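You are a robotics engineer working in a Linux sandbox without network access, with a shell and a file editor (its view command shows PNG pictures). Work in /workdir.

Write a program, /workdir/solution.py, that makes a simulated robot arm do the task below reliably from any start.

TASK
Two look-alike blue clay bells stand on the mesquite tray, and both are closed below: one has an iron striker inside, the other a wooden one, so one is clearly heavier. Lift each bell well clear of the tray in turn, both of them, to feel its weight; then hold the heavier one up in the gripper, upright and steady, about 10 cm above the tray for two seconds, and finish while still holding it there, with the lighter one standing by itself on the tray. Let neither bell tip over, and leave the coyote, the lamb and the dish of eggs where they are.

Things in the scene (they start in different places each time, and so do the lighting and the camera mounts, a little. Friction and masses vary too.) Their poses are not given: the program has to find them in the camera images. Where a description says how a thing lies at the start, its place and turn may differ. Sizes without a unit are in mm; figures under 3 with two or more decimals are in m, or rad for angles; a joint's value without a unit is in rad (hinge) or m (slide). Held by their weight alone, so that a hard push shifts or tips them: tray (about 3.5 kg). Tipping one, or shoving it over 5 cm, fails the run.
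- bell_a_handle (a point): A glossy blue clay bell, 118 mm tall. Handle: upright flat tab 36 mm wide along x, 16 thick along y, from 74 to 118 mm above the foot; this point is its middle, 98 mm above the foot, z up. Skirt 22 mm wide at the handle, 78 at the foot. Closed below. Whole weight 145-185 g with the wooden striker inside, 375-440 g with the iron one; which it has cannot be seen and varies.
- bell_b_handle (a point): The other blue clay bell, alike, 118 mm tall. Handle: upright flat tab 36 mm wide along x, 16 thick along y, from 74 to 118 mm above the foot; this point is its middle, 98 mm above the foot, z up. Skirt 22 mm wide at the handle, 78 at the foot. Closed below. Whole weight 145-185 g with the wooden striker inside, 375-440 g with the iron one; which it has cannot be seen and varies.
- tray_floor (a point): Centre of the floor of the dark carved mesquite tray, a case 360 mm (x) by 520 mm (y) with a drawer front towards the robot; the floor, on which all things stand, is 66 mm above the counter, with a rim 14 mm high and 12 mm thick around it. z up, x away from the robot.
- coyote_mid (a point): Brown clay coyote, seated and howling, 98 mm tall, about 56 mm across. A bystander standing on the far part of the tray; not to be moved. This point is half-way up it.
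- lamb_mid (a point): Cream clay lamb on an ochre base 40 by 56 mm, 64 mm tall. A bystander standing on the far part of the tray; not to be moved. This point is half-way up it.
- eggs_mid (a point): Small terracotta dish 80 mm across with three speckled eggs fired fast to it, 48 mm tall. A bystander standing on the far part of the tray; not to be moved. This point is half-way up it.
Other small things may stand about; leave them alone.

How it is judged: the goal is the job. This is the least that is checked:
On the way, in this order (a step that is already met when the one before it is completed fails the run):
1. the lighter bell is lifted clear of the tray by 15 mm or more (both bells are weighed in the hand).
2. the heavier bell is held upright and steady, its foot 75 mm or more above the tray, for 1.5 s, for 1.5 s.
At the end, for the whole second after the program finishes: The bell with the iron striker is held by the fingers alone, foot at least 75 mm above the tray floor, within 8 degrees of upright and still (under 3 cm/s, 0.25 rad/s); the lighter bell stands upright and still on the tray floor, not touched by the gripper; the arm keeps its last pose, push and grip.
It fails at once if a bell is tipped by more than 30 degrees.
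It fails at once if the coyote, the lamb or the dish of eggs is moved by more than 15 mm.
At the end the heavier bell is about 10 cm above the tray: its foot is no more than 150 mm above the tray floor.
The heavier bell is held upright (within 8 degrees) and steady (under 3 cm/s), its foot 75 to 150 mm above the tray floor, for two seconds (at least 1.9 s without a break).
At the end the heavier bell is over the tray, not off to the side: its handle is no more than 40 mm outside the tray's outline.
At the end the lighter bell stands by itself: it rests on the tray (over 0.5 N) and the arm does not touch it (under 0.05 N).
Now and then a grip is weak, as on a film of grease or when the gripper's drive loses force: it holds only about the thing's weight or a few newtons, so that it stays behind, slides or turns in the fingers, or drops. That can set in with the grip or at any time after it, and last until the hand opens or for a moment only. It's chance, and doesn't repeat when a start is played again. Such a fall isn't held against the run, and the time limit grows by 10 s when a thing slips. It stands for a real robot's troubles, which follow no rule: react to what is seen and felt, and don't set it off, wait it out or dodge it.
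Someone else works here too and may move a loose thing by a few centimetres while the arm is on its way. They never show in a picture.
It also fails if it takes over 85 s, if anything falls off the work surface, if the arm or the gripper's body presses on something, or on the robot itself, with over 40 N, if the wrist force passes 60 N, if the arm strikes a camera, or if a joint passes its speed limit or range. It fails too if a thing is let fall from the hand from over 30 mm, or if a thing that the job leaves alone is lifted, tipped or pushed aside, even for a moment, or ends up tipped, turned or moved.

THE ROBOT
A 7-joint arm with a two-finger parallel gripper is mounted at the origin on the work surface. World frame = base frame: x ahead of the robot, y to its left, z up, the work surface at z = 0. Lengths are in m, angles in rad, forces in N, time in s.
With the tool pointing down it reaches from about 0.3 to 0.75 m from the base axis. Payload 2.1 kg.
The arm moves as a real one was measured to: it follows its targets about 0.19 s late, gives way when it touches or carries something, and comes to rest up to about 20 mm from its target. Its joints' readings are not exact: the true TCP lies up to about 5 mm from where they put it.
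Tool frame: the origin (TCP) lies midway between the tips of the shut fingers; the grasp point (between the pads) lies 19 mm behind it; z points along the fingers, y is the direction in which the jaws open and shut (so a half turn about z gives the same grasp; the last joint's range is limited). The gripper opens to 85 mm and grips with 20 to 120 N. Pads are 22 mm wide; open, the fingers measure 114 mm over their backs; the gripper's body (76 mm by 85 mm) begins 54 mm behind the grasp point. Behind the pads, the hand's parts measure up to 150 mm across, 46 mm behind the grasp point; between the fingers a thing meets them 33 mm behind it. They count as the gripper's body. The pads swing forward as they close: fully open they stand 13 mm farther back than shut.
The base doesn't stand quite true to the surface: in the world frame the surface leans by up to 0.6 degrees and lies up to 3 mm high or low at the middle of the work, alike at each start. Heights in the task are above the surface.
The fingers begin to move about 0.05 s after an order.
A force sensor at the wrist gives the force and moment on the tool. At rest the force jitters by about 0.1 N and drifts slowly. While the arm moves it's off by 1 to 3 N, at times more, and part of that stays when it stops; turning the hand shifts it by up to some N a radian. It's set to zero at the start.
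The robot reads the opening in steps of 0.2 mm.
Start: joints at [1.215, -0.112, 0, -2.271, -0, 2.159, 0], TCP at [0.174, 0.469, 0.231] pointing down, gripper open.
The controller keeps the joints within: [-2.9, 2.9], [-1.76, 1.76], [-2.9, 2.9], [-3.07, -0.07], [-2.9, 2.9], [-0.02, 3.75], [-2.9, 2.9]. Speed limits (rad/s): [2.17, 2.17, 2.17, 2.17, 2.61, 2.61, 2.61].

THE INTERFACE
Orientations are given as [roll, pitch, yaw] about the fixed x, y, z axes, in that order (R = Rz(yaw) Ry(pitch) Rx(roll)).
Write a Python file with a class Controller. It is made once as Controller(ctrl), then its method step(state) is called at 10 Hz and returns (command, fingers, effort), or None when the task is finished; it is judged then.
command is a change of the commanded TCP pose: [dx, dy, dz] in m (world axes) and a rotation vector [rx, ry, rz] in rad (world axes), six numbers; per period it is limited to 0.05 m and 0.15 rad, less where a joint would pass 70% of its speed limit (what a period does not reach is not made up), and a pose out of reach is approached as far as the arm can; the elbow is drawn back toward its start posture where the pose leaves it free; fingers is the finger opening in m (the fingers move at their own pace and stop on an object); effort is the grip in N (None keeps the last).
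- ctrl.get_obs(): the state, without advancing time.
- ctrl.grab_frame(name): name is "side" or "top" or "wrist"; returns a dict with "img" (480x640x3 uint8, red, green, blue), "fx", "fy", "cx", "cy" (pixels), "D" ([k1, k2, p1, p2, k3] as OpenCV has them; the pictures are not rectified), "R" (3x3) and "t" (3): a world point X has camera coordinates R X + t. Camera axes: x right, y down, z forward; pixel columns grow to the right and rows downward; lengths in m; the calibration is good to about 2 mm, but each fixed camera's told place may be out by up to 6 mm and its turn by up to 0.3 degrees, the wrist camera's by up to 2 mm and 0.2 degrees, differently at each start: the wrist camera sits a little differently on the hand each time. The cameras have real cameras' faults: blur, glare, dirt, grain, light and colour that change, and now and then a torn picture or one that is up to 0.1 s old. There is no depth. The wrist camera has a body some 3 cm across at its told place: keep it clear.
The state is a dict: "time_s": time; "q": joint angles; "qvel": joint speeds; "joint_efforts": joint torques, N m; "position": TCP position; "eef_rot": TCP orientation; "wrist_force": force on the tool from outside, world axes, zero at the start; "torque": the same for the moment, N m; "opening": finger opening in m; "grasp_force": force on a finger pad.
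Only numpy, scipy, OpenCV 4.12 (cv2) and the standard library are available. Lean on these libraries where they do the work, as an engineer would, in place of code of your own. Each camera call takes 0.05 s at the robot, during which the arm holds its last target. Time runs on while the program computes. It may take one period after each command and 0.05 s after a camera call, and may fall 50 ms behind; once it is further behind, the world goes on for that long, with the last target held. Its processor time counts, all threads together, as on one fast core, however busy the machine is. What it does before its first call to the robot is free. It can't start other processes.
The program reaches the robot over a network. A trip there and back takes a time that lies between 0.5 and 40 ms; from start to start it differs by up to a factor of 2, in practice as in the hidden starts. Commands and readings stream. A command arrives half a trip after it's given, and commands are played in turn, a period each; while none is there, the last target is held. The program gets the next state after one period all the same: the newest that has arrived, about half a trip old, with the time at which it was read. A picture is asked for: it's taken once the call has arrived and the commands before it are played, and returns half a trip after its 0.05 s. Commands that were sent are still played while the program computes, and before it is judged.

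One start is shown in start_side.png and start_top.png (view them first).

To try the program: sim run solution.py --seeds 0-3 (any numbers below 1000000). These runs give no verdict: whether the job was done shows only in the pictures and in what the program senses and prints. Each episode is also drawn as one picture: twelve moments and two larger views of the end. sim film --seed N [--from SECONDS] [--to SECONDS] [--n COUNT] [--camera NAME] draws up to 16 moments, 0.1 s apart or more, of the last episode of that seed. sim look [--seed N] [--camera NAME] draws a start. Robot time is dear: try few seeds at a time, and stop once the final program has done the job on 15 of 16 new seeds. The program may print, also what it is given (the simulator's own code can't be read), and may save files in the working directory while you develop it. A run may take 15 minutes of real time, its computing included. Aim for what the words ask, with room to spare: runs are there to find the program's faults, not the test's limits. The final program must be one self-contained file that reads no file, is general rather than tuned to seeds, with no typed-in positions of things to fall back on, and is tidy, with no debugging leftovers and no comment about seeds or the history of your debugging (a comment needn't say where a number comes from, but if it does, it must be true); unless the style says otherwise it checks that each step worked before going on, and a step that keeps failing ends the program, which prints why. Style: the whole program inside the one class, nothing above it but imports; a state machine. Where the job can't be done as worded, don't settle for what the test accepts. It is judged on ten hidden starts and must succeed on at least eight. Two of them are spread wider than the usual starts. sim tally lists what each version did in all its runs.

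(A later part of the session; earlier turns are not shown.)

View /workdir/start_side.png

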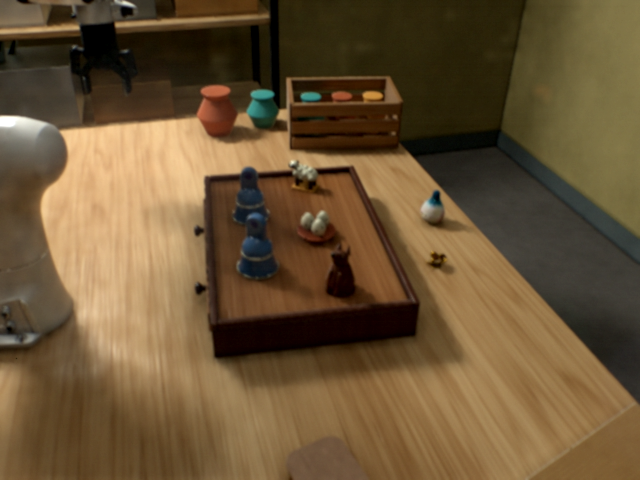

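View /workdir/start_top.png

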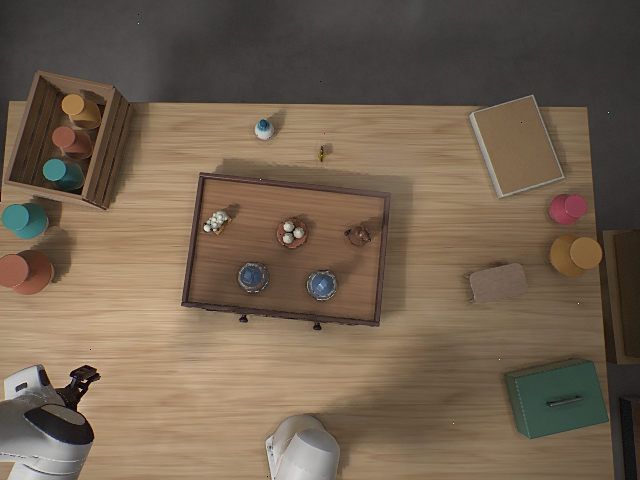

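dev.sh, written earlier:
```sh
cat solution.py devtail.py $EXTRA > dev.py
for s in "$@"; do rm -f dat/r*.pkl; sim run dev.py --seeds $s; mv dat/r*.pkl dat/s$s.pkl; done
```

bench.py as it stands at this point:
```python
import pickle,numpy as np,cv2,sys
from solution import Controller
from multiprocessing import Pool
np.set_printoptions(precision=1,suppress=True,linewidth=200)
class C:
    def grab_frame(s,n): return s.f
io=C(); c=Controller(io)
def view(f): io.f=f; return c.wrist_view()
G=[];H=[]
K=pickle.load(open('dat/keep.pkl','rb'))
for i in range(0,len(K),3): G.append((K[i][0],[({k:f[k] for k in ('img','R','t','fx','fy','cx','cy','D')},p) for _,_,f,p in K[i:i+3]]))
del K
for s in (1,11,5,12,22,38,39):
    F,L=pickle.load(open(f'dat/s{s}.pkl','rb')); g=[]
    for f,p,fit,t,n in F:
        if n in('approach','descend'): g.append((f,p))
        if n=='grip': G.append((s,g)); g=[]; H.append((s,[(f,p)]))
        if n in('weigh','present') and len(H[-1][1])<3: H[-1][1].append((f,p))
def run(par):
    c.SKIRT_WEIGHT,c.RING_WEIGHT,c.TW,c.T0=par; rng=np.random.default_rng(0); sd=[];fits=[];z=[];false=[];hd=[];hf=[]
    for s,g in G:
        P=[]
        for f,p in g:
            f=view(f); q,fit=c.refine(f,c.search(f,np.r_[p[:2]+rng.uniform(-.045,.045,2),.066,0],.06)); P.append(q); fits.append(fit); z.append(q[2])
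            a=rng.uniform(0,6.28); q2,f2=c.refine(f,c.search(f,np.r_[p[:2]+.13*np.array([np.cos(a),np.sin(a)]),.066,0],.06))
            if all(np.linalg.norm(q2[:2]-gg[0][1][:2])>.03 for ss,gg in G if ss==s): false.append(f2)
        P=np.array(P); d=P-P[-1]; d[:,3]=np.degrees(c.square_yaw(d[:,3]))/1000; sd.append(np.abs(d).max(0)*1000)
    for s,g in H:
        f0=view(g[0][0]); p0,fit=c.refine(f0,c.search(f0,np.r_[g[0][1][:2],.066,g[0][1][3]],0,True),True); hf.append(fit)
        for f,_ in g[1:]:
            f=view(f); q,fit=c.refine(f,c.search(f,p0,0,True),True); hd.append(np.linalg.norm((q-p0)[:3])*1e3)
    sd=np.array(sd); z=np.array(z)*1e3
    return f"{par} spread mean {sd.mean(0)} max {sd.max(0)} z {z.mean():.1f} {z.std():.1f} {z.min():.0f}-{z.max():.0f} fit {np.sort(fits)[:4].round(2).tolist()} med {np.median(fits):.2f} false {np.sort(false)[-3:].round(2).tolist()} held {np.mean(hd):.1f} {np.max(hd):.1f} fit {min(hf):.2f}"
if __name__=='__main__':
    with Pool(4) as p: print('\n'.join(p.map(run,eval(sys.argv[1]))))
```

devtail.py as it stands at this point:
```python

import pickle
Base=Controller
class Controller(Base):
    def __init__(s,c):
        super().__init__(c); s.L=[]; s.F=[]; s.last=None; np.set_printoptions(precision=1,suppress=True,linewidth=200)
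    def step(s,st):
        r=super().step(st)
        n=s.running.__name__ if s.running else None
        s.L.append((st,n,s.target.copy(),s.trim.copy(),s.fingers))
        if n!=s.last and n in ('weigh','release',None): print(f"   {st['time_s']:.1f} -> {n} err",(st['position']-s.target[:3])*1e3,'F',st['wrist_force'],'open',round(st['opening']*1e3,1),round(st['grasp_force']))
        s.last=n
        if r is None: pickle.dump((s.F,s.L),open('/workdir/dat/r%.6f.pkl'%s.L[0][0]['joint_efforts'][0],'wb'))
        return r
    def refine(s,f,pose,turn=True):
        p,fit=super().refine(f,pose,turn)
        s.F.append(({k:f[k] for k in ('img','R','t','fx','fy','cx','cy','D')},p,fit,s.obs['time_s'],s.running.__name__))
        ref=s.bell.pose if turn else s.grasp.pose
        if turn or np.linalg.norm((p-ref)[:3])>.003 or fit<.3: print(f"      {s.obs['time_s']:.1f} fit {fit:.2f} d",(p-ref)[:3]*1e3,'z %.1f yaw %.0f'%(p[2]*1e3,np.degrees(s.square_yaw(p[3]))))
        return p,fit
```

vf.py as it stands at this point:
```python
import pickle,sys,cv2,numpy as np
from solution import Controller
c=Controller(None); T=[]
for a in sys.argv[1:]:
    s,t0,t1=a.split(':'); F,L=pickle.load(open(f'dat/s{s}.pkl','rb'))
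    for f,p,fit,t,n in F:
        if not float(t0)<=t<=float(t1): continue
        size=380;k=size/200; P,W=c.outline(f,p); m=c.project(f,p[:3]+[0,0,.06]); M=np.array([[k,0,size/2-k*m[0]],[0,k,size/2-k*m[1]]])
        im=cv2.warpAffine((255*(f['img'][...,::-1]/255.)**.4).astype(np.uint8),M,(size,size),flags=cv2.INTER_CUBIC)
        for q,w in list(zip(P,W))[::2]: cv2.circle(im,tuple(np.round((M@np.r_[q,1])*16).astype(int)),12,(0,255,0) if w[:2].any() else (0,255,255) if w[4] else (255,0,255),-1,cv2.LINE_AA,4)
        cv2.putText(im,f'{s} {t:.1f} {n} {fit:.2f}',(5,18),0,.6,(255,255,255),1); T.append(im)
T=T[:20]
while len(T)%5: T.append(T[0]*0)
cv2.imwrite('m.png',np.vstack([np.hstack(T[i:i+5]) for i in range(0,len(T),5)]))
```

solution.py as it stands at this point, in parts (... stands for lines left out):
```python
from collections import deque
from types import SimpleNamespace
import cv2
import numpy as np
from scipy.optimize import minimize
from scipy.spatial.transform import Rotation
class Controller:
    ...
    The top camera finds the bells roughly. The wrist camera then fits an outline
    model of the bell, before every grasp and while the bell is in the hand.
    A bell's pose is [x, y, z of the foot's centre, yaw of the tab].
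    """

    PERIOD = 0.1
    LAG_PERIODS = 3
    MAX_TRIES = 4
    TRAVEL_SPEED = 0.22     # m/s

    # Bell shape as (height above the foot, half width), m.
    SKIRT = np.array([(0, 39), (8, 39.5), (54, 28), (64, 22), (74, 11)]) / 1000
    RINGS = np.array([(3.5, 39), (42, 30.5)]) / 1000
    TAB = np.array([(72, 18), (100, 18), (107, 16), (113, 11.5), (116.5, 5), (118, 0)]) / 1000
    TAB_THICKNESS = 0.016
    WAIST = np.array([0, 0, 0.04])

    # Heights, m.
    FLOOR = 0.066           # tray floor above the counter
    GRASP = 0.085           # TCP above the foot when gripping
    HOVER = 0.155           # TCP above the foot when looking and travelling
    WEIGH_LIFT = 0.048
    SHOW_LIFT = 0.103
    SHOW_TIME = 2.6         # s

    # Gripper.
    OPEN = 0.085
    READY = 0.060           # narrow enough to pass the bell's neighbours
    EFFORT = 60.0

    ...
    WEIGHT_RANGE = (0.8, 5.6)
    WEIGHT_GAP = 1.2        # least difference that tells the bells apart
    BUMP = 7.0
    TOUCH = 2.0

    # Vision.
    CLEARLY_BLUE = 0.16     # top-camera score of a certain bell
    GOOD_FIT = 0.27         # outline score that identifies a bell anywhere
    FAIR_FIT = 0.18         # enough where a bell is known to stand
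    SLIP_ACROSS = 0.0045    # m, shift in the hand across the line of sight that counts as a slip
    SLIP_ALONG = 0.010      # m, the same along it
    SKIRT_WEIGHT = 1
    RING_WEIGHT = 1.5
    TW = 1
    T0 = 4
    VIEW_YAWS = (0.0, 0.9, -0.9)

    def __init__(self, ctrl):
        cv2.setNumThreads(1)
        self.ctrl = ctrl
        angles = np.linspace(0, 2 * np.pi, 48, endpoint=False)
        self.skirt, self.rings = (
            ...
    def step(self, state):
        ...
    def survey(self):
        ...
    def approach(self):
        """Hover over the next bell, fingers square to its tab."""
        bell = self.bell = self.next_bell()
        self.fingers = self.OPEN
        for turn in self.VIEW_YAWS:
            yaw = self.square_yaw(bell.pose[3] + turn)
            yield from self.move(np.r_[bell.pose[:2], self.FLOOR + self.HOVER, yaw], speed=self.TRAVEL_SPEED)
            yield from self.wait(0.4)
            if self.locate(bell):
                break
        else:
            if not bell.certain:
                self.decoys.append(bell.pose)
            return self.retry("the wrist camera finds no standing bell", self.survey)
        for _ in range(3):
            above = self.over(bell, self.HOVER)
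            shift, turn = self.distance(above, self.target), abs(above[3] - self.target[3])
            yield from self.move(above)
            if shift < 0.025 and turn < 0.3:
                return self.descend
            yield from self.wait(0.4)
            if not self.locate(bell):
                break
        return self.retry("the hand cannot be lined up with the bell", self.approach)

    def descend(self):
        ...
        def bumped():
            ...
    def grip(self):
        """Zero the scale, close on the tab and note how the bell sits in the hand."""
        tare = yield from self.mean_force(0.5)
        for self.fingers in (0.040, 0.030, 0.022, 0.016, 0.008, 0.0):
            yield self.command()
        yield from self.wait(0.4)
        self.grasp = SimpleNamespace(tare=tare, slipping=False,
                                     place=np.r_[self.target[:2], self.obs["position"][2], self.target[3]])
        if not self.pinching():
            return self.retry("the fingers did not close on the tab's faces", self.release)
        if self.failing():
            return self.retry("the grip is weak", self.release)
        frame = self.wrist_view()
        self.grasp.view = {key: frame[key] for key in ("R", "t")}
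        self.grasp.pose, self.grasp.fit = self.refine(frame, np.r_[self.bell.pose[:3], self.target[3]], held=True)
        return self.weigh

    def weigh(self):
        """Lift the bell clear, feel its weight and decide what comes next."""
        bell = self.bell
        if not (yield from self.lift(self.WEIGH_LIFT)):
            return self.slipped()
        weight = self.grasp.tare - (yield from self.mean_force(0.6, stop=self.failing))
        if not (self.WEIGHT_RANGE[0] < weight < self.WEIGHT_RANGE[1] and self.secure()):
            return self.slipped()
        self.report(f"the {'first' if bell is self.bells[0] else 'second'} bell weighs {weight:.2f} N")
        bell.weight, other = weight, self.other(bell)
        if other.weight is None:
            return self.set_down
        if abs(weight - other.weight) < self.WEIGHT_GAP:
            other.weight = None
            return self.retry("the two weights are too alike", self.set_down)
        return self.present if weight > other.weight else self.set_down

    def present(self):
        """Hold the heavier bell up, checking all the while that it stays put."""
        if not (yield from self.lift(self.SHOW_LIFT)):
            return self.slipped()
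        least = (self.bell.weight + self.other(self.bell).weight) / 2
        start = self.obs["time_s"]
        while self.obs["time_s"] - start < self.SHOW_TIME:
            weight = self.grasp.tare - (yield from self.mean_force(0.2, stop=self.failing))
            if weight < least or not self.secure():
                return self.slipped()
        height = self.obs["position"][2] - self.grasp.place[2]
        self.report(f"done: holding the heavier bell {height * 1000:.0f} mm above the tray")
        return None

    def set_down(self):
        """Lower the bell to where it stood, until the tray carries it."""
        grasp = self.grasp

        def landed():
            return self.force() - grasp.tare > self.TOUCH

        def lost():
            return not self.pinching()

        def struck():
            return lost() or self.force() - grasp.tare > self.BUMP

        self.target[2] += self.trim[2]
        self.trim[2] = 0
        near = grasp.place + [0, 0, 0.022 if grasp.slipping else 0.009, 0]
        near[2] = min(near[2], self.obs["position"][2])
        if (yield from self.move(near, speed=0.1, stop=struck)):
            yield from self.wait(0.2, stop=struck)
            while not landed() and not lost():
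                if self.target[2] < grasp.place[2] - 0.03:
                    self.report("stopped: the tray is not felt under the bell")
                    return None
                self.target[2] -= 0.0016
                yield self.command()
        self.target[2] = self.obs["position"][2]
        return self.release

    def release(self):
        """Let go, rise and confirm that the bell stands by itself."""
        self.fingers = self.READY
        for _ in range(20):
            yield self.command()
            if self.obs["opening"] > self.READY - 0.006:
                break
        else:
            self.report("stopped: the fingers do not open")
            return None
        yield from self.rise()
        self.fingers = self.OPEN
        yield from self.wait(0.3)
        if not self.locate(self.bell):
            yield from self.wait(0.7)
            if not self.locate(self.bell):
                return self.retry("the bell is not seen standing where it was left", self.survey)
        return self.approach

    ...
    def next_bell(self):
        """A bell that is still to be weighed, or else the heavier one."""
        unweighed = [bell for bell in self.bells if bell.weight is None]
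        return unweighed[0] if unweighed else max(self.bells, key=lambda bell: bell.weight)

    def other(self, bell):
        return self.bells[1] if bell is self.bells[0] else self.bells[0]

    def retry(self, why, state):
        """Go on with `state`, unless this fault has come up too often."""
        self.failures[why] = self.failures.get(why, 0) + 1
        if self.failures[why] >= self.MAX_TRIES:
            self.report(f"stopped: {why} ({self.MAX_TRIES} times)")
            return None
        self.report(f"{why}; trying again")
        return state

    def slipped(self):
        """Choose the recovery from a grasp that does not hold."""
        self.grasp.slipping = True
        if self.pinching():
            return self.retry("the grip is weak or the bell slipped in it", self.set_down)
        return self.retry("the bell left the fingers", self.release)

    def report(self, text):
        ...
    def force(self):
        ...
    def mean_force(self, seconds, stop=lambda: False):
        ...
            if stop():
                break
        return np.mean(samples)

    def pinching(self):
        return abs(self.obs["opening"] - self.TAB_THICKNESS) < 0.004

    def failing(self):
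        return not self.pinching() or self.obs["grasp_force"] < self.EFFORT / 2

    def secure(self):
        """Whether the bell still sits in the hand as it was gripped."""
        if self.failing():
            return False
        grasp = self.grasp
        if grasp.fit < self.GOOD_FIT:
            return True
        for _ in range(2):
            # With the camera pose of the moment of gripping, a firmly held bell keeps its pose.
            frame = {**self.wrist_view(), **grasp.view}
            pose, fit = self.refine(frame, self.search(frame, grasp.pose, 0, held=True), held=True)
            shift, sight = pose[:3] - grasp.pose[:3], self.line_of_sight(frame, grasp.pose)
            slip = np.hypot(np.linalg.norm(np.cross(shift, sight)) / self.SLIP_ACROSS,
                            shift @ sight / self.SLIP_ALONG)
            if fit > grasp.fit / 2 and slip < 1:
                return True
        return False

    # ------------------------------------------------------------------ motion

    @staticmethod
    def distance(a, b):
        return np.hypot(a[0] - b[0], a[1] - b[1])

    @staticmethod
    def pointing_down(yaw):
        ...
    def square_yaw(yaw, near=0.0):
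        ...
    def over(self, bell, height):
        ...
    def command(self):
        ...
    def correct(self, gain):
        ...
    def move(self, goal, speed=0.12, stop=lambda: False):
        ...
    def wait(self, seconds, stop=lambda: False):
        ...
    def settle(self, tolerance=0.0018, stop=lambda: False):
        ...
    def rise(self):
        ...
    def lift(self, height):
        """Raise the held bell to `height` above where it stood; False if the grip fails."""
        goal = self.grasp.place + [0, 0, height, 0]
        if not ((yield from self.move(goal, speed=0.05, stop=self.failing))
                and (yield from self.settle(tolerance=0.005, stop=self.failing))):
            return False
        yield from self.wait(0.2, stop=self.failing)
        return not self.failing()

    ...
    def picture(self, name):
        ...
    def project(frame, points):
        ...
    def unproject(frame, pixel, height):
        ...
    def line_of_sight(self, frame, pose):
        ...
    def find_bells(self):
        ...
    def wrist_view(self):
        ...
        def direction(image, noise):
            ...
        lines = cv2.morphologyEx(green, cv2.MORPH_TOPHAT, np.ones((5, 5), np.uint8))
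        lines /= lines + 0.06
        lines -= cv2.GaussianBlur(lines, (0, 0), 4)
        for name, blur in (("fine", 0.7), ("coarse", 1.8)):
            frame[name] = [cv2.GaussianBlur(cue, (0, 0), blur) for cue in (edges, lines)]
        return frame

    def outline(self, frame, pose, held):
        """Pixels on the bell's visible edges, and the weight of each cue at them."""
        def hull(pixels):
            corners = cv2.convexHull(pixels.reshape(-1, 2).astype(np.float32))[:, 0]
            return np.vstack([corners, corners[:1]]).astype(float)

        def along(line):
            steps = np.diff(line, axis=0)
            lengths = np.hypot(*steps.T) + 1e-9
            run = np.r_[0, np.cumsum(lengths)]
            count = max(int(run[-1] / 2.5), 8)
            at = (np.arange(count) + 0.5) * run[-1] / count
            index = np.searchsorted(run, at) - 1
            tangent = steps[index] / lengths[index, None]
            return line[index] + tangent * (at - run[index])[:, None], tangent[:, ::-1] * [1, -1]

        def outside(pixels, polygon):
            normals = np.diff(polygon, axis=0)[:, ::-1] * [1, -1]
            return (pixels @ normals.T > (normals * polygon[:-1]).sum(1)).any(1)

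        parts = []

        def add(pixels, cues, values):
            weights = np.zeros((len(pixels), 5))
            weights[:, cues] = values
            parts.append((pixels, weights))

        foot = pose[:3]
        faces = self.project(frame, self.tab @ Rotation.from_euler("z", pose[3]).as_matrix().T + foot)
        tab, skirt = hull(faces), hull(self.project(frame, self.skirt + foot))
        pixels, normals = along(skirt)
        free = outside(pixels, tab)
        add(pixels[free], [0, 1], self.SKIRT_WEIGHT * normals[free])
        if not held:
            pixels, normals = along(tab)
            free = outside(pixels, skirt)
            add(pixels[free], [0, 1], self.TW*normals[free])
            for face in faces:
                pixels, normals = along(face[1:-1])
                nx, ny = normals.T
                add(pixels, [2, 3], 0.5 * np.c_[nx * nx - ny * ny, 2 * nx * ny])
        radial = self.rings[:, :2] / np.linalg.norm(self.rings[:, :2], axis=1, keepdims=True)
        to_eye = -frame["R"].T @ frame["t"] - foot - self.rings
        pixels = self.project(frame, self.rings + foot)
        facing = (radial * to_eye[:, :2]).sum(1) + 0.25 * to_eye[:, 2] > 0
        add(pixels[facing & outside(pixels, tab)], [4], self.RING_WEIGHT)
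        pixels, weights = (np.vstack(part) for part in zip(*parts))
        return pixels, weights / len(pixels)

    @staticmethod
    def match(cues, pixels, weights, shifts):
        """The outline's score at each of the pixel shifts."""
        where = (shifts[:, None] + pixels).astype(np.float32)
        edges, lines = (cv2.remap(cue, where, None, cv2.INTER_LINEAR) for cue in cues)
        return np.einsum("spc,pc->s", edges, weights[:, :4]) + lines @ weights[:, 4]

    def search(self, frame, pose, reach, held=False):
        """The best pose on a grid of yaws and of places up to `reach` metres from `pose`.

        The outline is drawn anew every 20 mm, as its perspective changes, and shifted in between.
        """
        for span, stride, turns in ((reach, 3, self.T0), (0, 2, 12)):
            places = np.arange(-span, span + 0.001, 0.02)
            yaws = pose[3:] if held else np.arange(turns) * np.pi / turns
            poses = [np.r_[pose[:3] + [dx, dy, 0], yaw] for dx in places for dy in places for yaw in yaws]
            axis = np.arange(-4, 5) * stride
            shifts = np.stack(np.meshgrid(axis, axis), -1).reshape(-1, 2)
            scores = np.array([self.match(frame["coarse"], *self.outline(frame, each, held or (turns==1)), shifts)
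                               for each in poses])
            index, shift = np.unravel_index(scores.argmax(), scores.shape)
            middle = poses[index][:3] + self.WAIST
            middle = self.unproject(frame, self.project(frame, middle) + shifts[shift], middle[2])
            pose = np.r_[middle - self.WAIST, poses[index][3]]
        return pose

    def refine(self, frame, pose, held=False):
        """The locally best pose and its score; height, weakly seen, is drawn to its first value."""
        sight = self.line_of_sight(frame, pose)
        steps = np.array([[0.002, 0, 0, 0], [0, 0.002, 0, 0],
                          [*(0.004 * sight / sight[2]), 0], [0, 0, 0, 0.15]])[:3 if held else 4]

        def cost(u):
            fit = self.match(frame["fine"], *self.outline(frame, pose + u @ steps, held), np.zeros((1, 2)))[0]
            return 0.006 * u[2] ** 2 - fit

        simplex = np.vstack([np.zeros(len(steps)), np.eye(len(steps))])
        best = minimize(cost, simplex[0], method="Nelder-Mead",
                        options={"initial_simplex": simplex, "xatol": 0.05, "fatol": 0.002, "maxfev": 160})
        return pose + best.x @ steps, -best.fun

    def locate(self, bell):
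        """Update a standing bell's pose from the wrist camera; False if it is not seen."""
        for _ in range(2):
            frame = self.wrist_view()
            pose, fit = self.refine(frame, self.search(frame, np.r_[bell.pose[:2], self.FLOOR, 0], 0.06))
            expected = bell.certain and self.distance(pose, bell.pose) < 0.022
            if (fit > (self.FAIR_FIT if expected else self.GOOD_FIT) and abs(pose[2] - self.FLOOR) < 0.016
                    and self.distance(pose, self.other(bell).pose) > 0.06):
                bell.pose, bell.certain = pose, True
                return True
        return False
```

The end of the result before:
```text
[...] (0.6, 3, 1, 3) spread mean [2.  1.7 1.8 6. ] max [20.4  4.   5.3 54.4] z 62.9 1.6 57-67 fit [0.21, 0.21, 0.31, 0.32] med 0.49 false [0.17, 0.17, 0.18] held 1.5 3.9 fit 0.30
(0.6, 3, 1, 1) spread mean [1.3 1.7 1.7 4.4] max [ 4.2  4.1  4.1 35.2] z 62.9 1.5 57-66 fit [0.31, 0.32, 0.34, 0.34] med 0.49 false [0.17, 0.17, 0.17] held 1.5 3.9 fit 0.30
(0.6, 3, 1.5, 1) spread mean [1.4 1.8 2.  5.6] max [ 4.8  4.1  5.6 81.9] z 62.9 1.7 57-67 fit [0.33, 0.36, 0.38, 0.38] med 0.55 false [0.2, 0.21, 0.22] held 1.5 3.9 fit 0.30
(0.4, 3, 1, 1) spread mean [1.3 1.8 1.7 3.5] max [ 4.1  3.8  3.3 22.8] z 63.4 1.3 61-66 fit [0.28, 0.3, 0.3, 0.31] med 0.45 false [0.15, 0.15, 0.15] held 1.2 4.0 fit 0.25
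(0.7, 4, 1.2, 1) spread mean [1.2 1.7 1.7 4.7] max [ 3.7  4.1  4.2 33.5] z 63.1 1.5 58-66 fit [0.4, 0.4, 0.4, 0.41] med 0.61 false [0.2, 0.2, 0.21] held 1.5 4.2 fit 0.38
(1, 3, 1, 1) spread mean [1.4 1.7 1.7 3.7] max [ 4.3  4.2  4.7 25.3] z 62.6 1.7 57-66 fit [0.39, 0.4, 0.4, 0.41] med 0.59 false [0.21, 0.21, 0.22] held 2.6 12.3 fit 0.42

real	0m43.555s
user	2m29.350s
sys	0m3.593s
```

```bash
cd /workdir; sed -i 's/P=np.array(P); d=P-P\[-1\];/P=np.array(P); yy=np.degrees(c.square_yaw(P[:,3])); (np.ptp(yy)>9 and print(par,s,yy,np.round(fits[-len(yy):],2).tolist())); d=P-P[-1];/' bench.py; python3 bench.py "[(.7,4,1,1),(.5,4,1,1),(.5,3,.7,1)]" | sort
```

```text
(0.5, 3, 0.7, 1) 1 [77.7 -0.9 -3.2] [0.3, 0.31, 0.33]
(0.5, 3, 0.7, 1) 22 [34.9 63.7 36.4 34.3] [0.41, 0.29, 0.32, 0.35]
(0.5, 3, 0.7, 1) spread mean [1.2 1.7 1.6 5.9] max [ 4.4  4.   5.  80.9] z 63.1 1.5 58-67 fit [0.28, 0.28, 0.29, 0.29] med 0.44 false [0.14, 0.14, 0.15] held 1.5 3.9 fit 0.28
(0.5, 4, 1, 1) 1 [11.7 25.1 18.2] [0.39, 0.3, 0.32]
(0.5, 4, 1, 1) 22 [34.8 58.4 33.5 34.6] [0.51, 0.35, 0.41, 0.43]
(0.5, 4, 1, 1) spread mean [1.2 1.7 1.7 3.7] max [ 4.1  3.8  4.7 23.8] z 63.2 1.5 58-66 fit [0.3, 0.32, 0.34, 0.35] med 0.54 false [0.17, 0.17, 0.17] held 1.3 3.6 fit 0.33
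(0.7, 4, 1, 1) 1 [31.6  0.2 -4.2] [0.39, 0.4, 0.44]
(0.7, 4, 1, 1) 22 [36.4 63.7 38.8 34.3] [0.55, 0.39, 0.44, 0.47]
(0.7, 4, 1, 1) spread mean [1.2 1.7 1.7 4.7] max [ 4.   4.1  5.  35.8] z 63.0 1.6 57-66 fit [0.36, 0.39, 0.39, 0.39] med 0.58 false [0.19, 0.19, 0.19] held 1.5 4.2 fit 0.38
```

```bash
cd /workdir; python3 - <<'E'
s=open('solution.py').read()
def rep(a,b,n=1):
    global s
    assert s.count(a)==n,(a,s.count(a)); s=s.replace(a,b)
a=s.index("    def search(self"); b=s.index("    def refine(self")
s=s[:a]+'''    def best_of(self, frame, poses, stride, with_tab, bonus=0.0):
        """The best of `poses`, each also tried shifted by up to four strides of pixels."""
        axis = np.arange(-4, 5) * stride
        shifts = np.stack(np.meshgrid(axis, axis), -1).reshape(-1, 2)
        scores = np.array([self.match(frame["coarse"], *self.outline(frame, pose, with_tab), shifts)
                           for pose in poses])
        index = (scores.max(1) + bonus).argmax()
        middle = poses[index][:3] + self.WAIST
        middle = self.unproject(frame, self.project(frame, middle) + shifts[scores[index].argmax()], middle[2])
        return np.r_[middle - self.WAIST, poses[index][3]]

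    def fit_standing(self, frame, guess):
        """Pose and score of a bell on the tray within 7 cm of `guess`: skirt first, then tab."""
        offsets = np.linspace(-0.06, 0.06, 7)
        places = [np.r_[guess[:2] + [dx, dy], self.FLOOR, guess[3]] for dx in offsets for dy in offsets]
        pose = self.best_of(frame, places, 3, with_tab=False)
        turns = np.linspace(0, np.pi, 12, endpoint=False)
        # Where the tab is too dark to tell, the yaw it had before wins.
        pose = self.best_of(frame, [pose + [0, 0, 0, turn] for turn in turns], 1.5, with_tab=True,
                            bonus=0.015 * np.cos(2 * turns))
        return self.refine(frame, pose, with_tab=True)

    def fit_held(self, frame, guess):
        """Pose and score of the bell in the hand, whose tab the fingers hide."""
        return self.refine(frame, self.best_of(frame, [guess], 3, with_tab=False), with_tab=False)

'''+s[b:]
rep("def outline(self, frame, pose, held):","def outline(self, frame, pose, with_tab):")
rep("        if not held:\n","        if with_tab:\n")
rep("self.TW*","")
rep("    SKIRT_WEIGHT = 1\n    RING_WEIGHT = 1.5\n    TW = 1\n    T0 = 4\n","    SKIRT_WEIGHT = 0.6      # low, as the shadow round the foot widens the skirt's edge\n    RING_WEIGHT = 4.0\n")
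rep("def refine(self, frame, pose, held=False):","def refine(self, frame, pose, with_tab):")
rep("[:3 if held else 4]","[:4 if with_tab else 3]")
rep('''            fit = self.match(frame["fine"], *self.outline(frame, pose + u @ steps, held), np.zeros((1, 2)))[0]
            return 0.006 * u[2] ** 2 - fit
''','''            outline = self.outline(frame, pose + u @ steps, with_tab)
            return 0.006 * u[2] ** 2 - self.match(frame["fine"], *outline, np.zeros((1, 2)))[0]
''')
rep("self.refine(frame, np.r_[self.bell.pose[:3], self.target[3]], held=True)","self.fit_held(frame, self.bell.pose)")
rep("self.refine(frame, self.search(frame, grasp.pose, 0, held=True), held=True)","self.fit_held(frame, grasp.pose)")
rep('''            frame = self.wrist_view()
            pose, fit = self.refine(frame, self.search(frame, np.r_[bell.pose[:2], self.FLOOR, 0], 0.06))
''','''            pose, fit = self.fit_standing(self.wrist_view(), bell.pose)
''')
rep("GOOD_FIT = 0.27","GOOD_FIT = 0.28"); rep("FAIR_FIT = 0.18","FAIR_FIT = 0.20")
open('solution.py','w').write(s)
s=open('bench.py').read()
s=s.replace("c.SKIRT_WEIGHT,c.RING_WEIGHT,c.TW,c.T0=par","c.SKIRT_WEIGHT,c.RING_WEIGHT=par")
s=s.replace("c.refine(f,c.search(f,np.r_[p[:2]+rng.uniform(-.045,.045,2),.066,0],.06))","c.fit_standing(f,np.r_[p[:2]+rng.uniform(-.055,.055,2),.066,P[-1][3] if P else 0])")
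s=s.replace("c.refine(f,c.search(f,np.r_[p[:2]+.13*np.array([np.cos(a),np.sin(a)]),.066,0],.06))","c.fit_standing(f,np.r_[p[:2]+.13*np.array([np.cos(a),np.sin(a)]),.066,0])")
s=s.replace("c.refine(f0,c.search(f0,np.r_[g[0][1][:2],.066,g[0][1][3]],0,True),True)","c.fit_held(f0,np.r_[g[0][1][:2],.066,g[0][1][3]])").replace("c.refine(f,c.search(f,p0,0,True),True)","c.fit_held(f,p0)")
open('bench.py','w').write(s)
d=open('devtail.py').read()
d=d.replace("def refine(s,f,pose,turn=True):","def refine(s,f,pose,with_tab):\n        turn=with_tab").replace("ref=s.bell.pose if turn else s.grasp.pose","ref=getattr(s.grasp,'pose',s.bell.pose) if not turn else s.bell.pose")
open('devtail.py','w').write(d)
E
sed -i 's/c.outline(f,p)/c.outline(f,p,True)/' vf.py
python3 bench.py "[(.6,4),(.7,4)]"
cat > inj.py <<'E'

B2=Controller
class Controller(B2):
    """dev only: bells 45 mm from where expected; a felt weak grip in the first hold; a real drop in the second"""
    n=0; shifted=False; t0=None
    def step(s,st):
        name=s.running.__name__ if s.running else None
        if name=='present':
            if s.t0 is None: s.t0=st['time_s']; s.n+=1
        elif name=='approach': s.t0=None
        on=s.t0 is not None and st['time_s']-s.t0>2.5
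        if on and s.n==1: st=dict(st,grasp_force=5.)
        r=super().step(st)
        if s.bells and not s.shifted:
            s.shifted=True; s.bells[1].pose=s.bells[1].pose+[.03,-.034,0,0]
        if r is not None and on and s.n==2 and name=='present': r=(r[0],0.021,r[2])
        return r
E
EXTRA=inj.py bash dev.sh 12
```

```text
(0.6, 4) 22 [34.8 64.1 34.4 33.2] [0.53, 0.37, 0.43, 0.45]
(0.6, 4) spread mean [1.6 2.  1.6 3.9] max [12.6 10.8  4.8 31. ] z 63.1 1.6 58-66 fit [0.29, 0.36, 0.37, 0.37] med 0.55 false [0.17, 0.17, 0.18] held 1.4 4.0 fit 0.35
(0.7, 4) spread mean [1.6 2.  1.7 2.8] max [12.7 10.6  5.2  7.7] z 63.0 1.6 57-66 fit [0.31, 0.38, 0.38, 0.39] med 0.58 false [0.18, 0.18, 0.19] held 1.5 4.2 fit 0.38
seed 12: stopped at 85.00 s: out of time (85.0 s, 0.61 s of it while the program computed)
  peaks (forces smoothed over 0.04 s; joint_speed as a share of its limit): {'wrist_N': 4.81, 'joint_speed': 0.48}
  printed:
          2.9 fit 0.50 d [ 9.9 -2.1 -1.8] z 64.2 yaw -38
          4.6 fit 0.53 d [-0.9 -1.  -1.3] z 62.8 yaw -36
          6.2 fit 0.47 d [-1.7  1.4  2.7] z 65.6 yaw -36
          7.7 fit 0.52 d [ 0.5  0.1 -0.4] z 65.1 yaw -35
       9.2 -> weigh err [-1.7 -0.1  0. ] F [ 0.   0.4 -0.1] open 15.3 50
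     11.4 s  the first bell weighs 1.62 N
       13.1 -> release err [-1.6 -0.3  0. ] F [-1.1  0.4  2.8] open 15.3 50
          14.7 fit 0.56 d [-0.  -3.  -1.7] z 63.5 yaw -36
          16.4 fit 0.53 d [-23.   26.5  -1.4] z 64.6 yaw 1
          17.1 fit 0.56 d [ 1.1  0.1 -0.1] z 64.5 yaw 1
          19.5 fit 0.51 d [ 0.3  2.1 -0.1] z 64.4 yaw -1
       21.1 -> weigh err [1.7 0.2 0.3] F [-0.7  0.4  0.9] open 15.1 60
     24.1 s  the second bell weighs 4.19 N
          26.3 fit 0.52 d [-1.3 -0.5  2.7] z 68.5 yaw -1
     26.9 s  the grip is weak or the bell slipped in it; trying again
       29.8 -> release err [ 1.7 -0.7  0. ] F [-1.5  0.5  2.4] open 15.1 5
          31.4 fit 0.49 d [ 0.7 -4.8 -0.9] z 63.6 yaw 1
          32.2 fit 0.50 d [-0.3  0.1  0.8] z 64.3 yaw 1
          35.0 fit 0.55 d [0.  1.9 0.7] z 65.1 yaw -1
       36.5 -> weigh err [-1.1 -0.3  0.1] F [0.  0.4 0.5] open 15.3 60
          39.6 fit 0.58 d [-1.7 -0.6  3.5] z 66.9 yaw -1
     39.6 s  the second bell weighs 3.91 N
          41.4 fit 0.52 d [-1.4 -0.6  3.3] z 66.7 yaw -1
          41.7 fit 0.56 d [-1.1 -0.5  3.1] z 66.5 yaw -1
     42.5 s  the grip is weak or the bell slipped in it; trying again
       42.6 -> release err [1.4 0.  0. ] F [-0.4  0.4  0.3] open 21.1 0
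          43.4 fit 0.11 d [-35.1  24.    2.2] z 67.3 yaw 11
          43.4 fit 0.11 d [-36.3  16.3   1.7] z 66.8 yaw -7
          44.2 fit 0.08 d [-34.8  22.6   0.9] z 66.0 yaw -11
          44.2 fit 0.10 d [-38.9  17.6   1.2] z 66.3 yaw -6
     44.2 s  the bell is not seen standing where it was left; trying again
          50.7 fit 0.21 d [-13.1   8.1  -1.7] z 64.3 yaw -59
          53.1 fit 0.15 d [11.1 31.  -0.5] z 63.8 yaw -22
          53.1 fit 0.15 d [11.2 31.3 -0.1] z 64.2 yaw -23
     53.1 s  the hand cannot be lined up with the bell; trying again
          53.9 fit 0.14 d [11.5 31.5 -0.1] z 64.2 yaw -26
          53.9 fit 0.12 d [20.2 27.9  1.6] z 65.8 yaw -67
          56.2 fit 0.19 d [ 6.8 -2.1  3.3] z 67.6 yaw -57
          56.2 fit 0.18 d [ 7.8 -2.4  2.7] z 67.0 yaw -56
          59.3 fit 0.22 d [-23.6  74.5  -0. ] z 64.3 yaw -52
          59.3 fit 0.20 d [-24.   73.8   0.4] z 64.7 yaw -52
     59.3 s  the wrist camera finds no standing bell; trying again
          65.3 fit 0.16 d [-8.1  7.4  0.1] z 66.1 yaw -34
          65.3 fit 0.15 d [-13.3   8.1   2.4] z 68.4 yaw -39
          67.6 fit 0.14 d [ 6.5 34.5 -0.5] z 65.5 yaw -88
          67.6 fit 0.20 d [-11.8  16.1   1.2] z 67.2 yaw -31
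          71.5 fit 0.17 d [-0.6 40.2 -2. ] z 64.0 yaw -52
          71.5 fit 0.21 d [ 2.9 40.  -3.5] z 62.5 yaw -57
     71.5 s  the wrist camera finds no standing bell; trying again
          78.8 fit 0.15 d [-36.  -37.1  -2.8] z 63.2 yaw 35
          78.8 fit 0.17 d [-7.8  7.5 -2.2] z 63.8 yaw -35
          81.0 fit 0.11 d [ 8.6 35.5 -0.6] z 65.4 yaw 31
          81.0 fit 0.17 d [ 6.4 35.4 -2. ] z 64.0 yaw 89
          84.9 fit 0.19 d [ 2.9 39.7 -2.9] z 63.1 yaw -54
seed 12 drawn, picture: /workdir/pics/film_17_12.png
1 run
mv: cannot stat 'dat/r*.pkl': No such file or directory
```

```bash
cd /workdir; sim film --seed 12 --from 42.2 --to 43.8 --n 16 --camera side
```

View /workdir/pics/film_17_12.png

```text
picture: /workdir/pics/part_0_12.png
```

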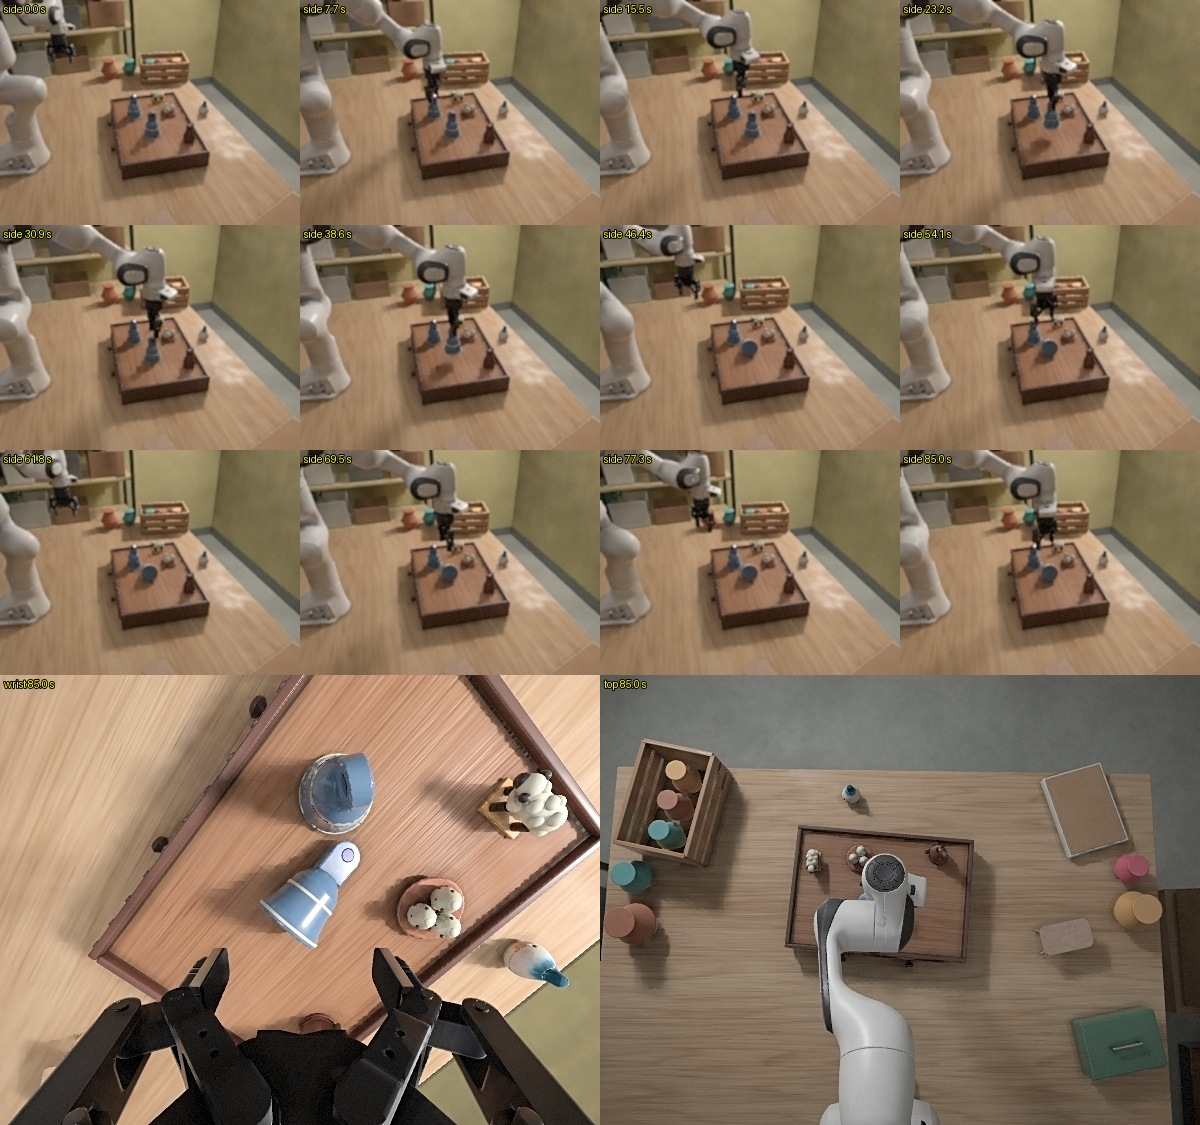

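View /workdir/pics/part_0_12.png

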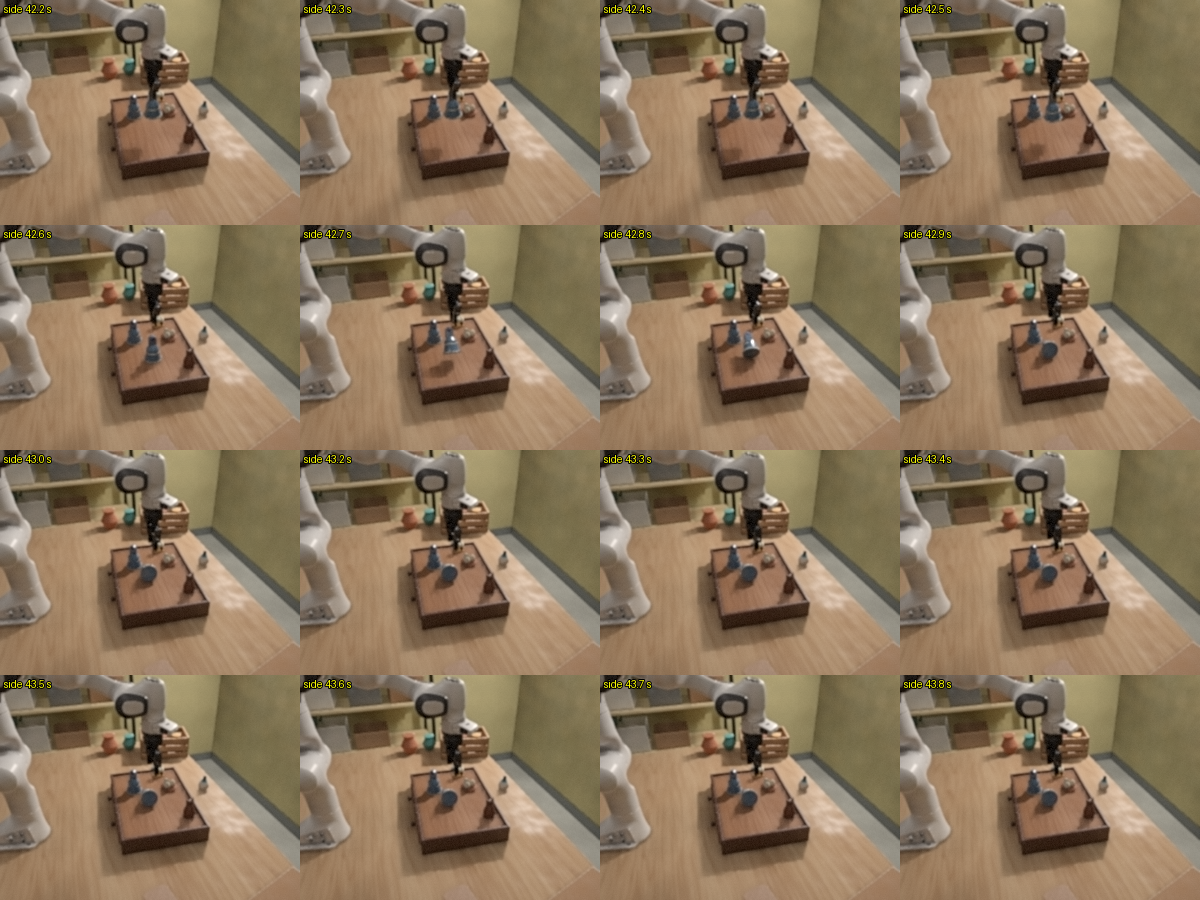

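```bash
cd /workdir; python3 - <<'E'
s=open('solution.py').read()
def rep(a,b,n=1):
    global s
    assert s.count(a)==n,(a,s.count(a)); s=s.replace(a,b)
rep("SKIRT_WEIGHT = 0.6 ","SKIRT_WEIGHT = 0.7 "); rep("FAIR_FIT = 0.20","FAIR_FIT = 0.24"); rep("GOOD_FIT = 0.28","GOOD_FIT = 0.29")
rep("SHOW_TIME = 2.6","SHOW_TIME = 2.3")
rep('''            if not bell.certain:
                self.decoys.append(bell.pose)
            return self.retry("the wrist camera finds no standing bell", self.survey)
''','''            if bell.certain:
                return self.retry("the bell is not seen standing; it may have tipped", self.survey, tries=2)
            self.decoys.append(bell.pose)
            return self.retry("a blue spot in the top picture is no bell", self.survey)
''')
rep('''self.retry("the bell is not seen standing where it was left", self.survey)''','''self.retry("the bell is not seen standing; it may have tipped", self.survey, tries=2)''')
rep("def retry(self, why, state):","def retry(self, why, state, tries=4):")
rep("    MAX_TRIES = 4\n",""); s=s.replace("self.MAX_TRIES","tries")
rep('''        if self.failing():
            return self.retry("the grip is weak"''','''        if self.weak():
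            return self.retry("the grip is weak"''')
rep('''    def failing(self):
        return not self.pinching() or self.obs["grasp_force"] < self.EFFORT / 2
''','''    def weak(self):
        return self.obs["grasp_force"] < self.EFFORT / 2
''')
a=s.index("    def secure(self)"); b=s.index("    # ------------------------------------------------------------------ motion")
s=s[:a]+'''    def moved_in_hand(self):
        """Whether the wrist camera shows the bell elsewhere in the hand than it was gripped."""
        grasp = self.grasp
        if grasp.fit < self.FAIR_FIT:
            return False
        # With the camera pose of the moment of gripping, a firmly held bell keeps its pose.
        frame = {**self.wrist_view(), **grasp.view}
        pose, fit = self.fit_held(frame, grasp.pose)
        shift, sight = pose[:3] - grasp.pose[:3], self.line_of_sight(frame, grasp.pose)
        slip = np.hypot(np.linalg.norm(np.cross(shift, sight)) / self.SLIP_ACROSS, shift @ sight / self.SLIP_ALONG)
        return slip > 1 or fit < grasp.fit / 2

    def slipping(self):
        """Whether this grasp has been felt to fail, or seen to in two pictures running."""
        self.grasp.failed = (self.grasp.failed or not self.pinching() or self.weak()
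                             or all(self.moved_in_hand() for _ in range(2)))
        return self.grasp.failed

'''+s[b:]
s=s.replace("self.failing","self.slipping").replace("slipping=False","failed=False").replace("grasp.slipping","grasp.failed")
rep("self.mean_force(0.6, stop","self.mean_force(0.5, stop")
rep("if not (self.WEIGHT_RANGE[0] < weight < self.WEIGHT_RANGE[1] and self.secure()):","if self.grasp.failed or not self.WEIGHT_RANGE[0] < weight < self.WEIGHT_RANGE[1]:")
rep("if weight < least or not self.secure():","if self.grasp.failed or weight < least:")
rep("speed=0.05, stop","speed=0.07, stop")
rep('''        if not ((yield from self.move(goal, speed=0.07, stop=self.slipping))
                and (yield from self.settle(tolerance=0.005, stop=self.slipping))):
            return False
        yield from self.wait(0.2, stop=self.slipping)
        return not self.slipping()
''','''        return ((yield from self.move(goal, speed=0.07, stop=self.slipping))
                and (yield from self.settle(tolerance=0.005, stop=self.slipping)))
''')
rep("def slipped(self)","def recover(self)"); s=s.replace("self.slipped()","self.recover()")
open('solution.py','w').write(s)
d=open('devtail.py').read()
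d=d.replace("if turn or np.linalg.norm((p-ref)[:3])>.003 or fit<.3","if (turn and (fit<.4 or np.linalg.norm((p-ref)[:2])>.02)) or (not turn and (np.linalg.norm((p-ref)[:3])>.0055 or fit<.3))")
d=d.replace("        s.F.append(","        (turn or len(s.L)%3==0 or s.running.__name__=='grip') and s.F.append(")
open('devtail.py','w').write(d)
E
bash dev.sh 22 100 101 102 103 104
```

```text
seed 22: ran (47.16 s)
  peaks (forces smoothed over 0.04 s; joint_speed as a share of its limit): {'wrist_N': 18.65, 'joint_speed': 0.3}
  printed:
       8.8 -> weigh err [ 0.   0.5 -0.8] F [ 0.3  0.4 -1. ] open 15.3 59
          10.4 fit 0.56 d [-0.3  0.3 -6.9] z 53.1 yaw 37
          10.6 fit 0.56 d [-0.3  0.3 -6.9] z 53.0 yaw 37
          10.7 fit 0.56 d [-0.3  0.4 -7.1] z 52.9 yaw 37
          10.9 fit 0.56 d [-0.3  0.3 -6.9] z 53.1 yaw 37
          11.1 fit 0.56 d [-0.3  0.3 -7. ] z 53.0 yaw 37
          11.2 fit 0.56 d [-0.3  0.3 -7. ] z 53.0 yaw 37
          11.4 fit 0.56 d [-0.3  0.1 -6.4] z 53.5 yaw 37
          11.5 fit 0.56 d [-0.3  0.2 -7.1] z 52.8 yaw 37
          11.8 fit 0.56 d [-0.3  0.3 -7. ] z 52.9 yaw 37
          12.0 fit 0.56 d [-0.3  0.2 -6.9] z 53.1 yaw 37
          12.1 fit 0.56 d [-0.2  0.1 -6.6] z 53.4 yaw 37
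          12.3 fit 0.56 d [-0.2  0.3 -7. ] z 53.0 yaw 37
          12.4 fit 0.57 d [-0.3  0.3 -7.1] z 52.8 yaw 37
     12.4 s  the first bell weighs 4.01 N
       13.7 -> release err [-2.4  0.4  0. ] F [-1.5  0.3  1.9] open 15.0 65
       23.1 -> weigh err [-0.4  0.5 -0.9] F [ 0.1  0.1 -0.2] open 15.3 60
     26.0 s  the second bell weighs 1.74 N
       27.8 -> release err [-1.7  0.9  0. ] F [-1.   0.7  3. ] open 15.3 60
       37.8 -> weigh err [-0.4 -0.2 -0.7] F [ 0.1 -0.2 -0.3] open 15.3 58
     41.5 s  the first bell weighs 4.23 N
     45.8 s  done: holding the heavier bell 104 mm above the tray
       45.8 -> None err [0.1 0.  0.8] F [-0.1 -0.3 -4.2] open 15.3 58
seed 22 drawn, picture: /workdir/pics/film_18_22.png
1 run
seed 100: ran (46.14 s)
  peaks (forces smoothed over 0.04 s; joint_speed as a share of its limit): {'wrist_N': 10.61, 'joint_speed': 0.28}
  printed:
       9.1 -> weigh err [-1.1 -0.2  0.3] F [ 0.4 -0.1  0.4] open 15.3 58
     12.7 s  the first bell weighs 4.25 N
       13.6 -> release err [-4.1 -2.7  0. ] F [-7.6 -2.8 18.8] open 15.3 62
       22.9 -> weigh err [-0.3  0.1 -1.8] F [ 0.1  0.3 -0.1] open 15.3 60
     25.6 s  the second bell weighs 1.43 N
       27.2 -> release err [-1.6 -0.1  0. ] F [-1.   0.2  2.1] open 15.3 60
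       36.9 -> weigh err [-0.6 -0.7 -1.8] F [-0.1  0.  -0.6] open 15.3 60
     40.4 s  the first bell weighs 4.26 N
     44.8 s  done: holding the heavier bell 104 mm above the tray
       44.8 -> None err [0.  0.1 1.2] F [-0.2 -0.1 -4. ] open 15.3 59
seed 100 drawn, picture: /workdir/pics/film_19_100.png
1 run
seed 101: ran (42.31 s, 0.05 s of it while the program computed)
  peaks (forces smoothed over 0.04 s; joint_speed as a share of its limit): {'wrist_N': 5.33, 'joint_speed': 0.4}
  printed:
       7.3 -> weigh err [-0.6  0.2 -0.7] F [ 1.   0.1 -0.6] open 15.3 59
     10.8 s  the first bell weighs 3.96 N
       12.6 -> release err [-1.6 -0.7  0. ] F [-1.2 -0.   2.2] open 15.3 60
       21.5 -> weigh err [-1.5  0.3 -0.6] F [-0.2 -0.   0.5] open 15.3 59
     24.0 s  the second bell weighs 1.71 N
       25.6 -> release err [-2.2  0.6  0. ] F [-0.6  0.3  2.7] open 15.3 59
       33.3 -> weigh err [ 1.1 -0.  -0.7] F [-0.2  0.3  0.2] open 15.5 40
     36.8 s  the first bell weighs 4.28 N
     41.0 s  done: holding the heavier bell 104 mm above the tray
       41.0 -> None err [ 0.2 -0.1  1.1] F [-0.  -0.4 -4.2] open 15.1 66
seed 101 drawn, picture: /workdir/pics/film_20_101.png
1 run
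seed 102: ran (43.0 s)
  peaks (forces smoothed over 0.04 s; joint_speed as a share of its limit): {'wrist_N': 4.91, 'joint_speed': 0.24}
  printed:
       7.3 -> weigh err [-0.6  0.5 -0.4] F [ 0.8  0.4 -0.6] open 15.3 59
     11.0 s  the first bell weighs 4.07 N
       12.8 -> release err [-2.  -0.4  0. ] F [-1.9 -0.   2.4] open 15.3 60
       21.0 -> weigh err [-0.9  1.5 -0.1] F [-0.3 -0.2  1.4] open 15.3 59
     24.6 s  the second bell weighs 1.68 N
       26.4 -> release err [-2.5  0.6  0. ] F [-0.8  0.4  2.1] open 15.3 59
       33.7 -> weigh err [ 0.3 -0.1 -2.9] F [-0.3  0.2 -0.8] open 15.3 60
     37.3 s  the first bell weighs 3.61 N
     41.6 s  done: holding the heavier bell 104 mm above the tray
       41.6 -> None err [0.1 0.  1. ] F [ 0.1 -0.  -3.9] open 15.3 59
seed 102 drawn, picture: /workdir/pics/film_21_102.png
1 run
seed 103: ran (32.17 s)
  peaks (forces smoothed over 0.04 s; joint_speed as a share of its limit): {'wrist_N': 4.4, 'joint_speed': 0.3}
  printed:
       8.7 -> weigh err [-1.3  0.1 -0.2] F [-0.1 -0.3  1.4] open 15.3 59
     12.3 s  the first bell weighs 1.56 N
       14.1 -> release err [-2.2 -1.   0. ] F [-1.  -0.3  2. ] open 15.3 59
       22.8 -> weigh err [-0.8  0.3 -0.6] F [-0.1 -0.4  0.3] open 15.3 59
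     26.5 s  the second bell weighs 4.05 N
     30.8 s  done: holding the heavier bell 104 mm above the tray
       30.8 -> None err [ 0.  -0.1  1.1] F [ 0.1 -0.1 -4.3] open 15.3 59
seed 103 drawn, picture: /workdir/pics/film_22_103.png
1 run
seed 104: ran (28.91 s)
  peaks (forces smoothed over 0.04 s; joint_speed as a share of its limit): {'wrist_N': 4.63, 'joint_speed': 0.31}
  printed:
       7.1 -> weigh err [-1.6 -0.  -0.4] F [-0.1  0.1  0.8] open 15.3 59
     10.0 s  the first bell weighs 1.52 N
       11.6 -> release err [-2.5 -0.4  0. ] F [-1.1 -0.1  2.1] open 15.3 60
       19.5 -> weigh err [-0.8  0.7 -0.2] F [ 0.2 -0.2 -0.3] open 15.3 59
     23.2 s  the second bell weighs 3.91 N
     27.6 s  done: holding the heavier bell 104 mm above the tray
       27.6 -> None err [ 0.1 -0.2  1. ] F [ 0.  -0.2 -4.1] open 15.3 59
seed 104 drawn, picture: /workdir/pics/film_23_104.png
1 run
```

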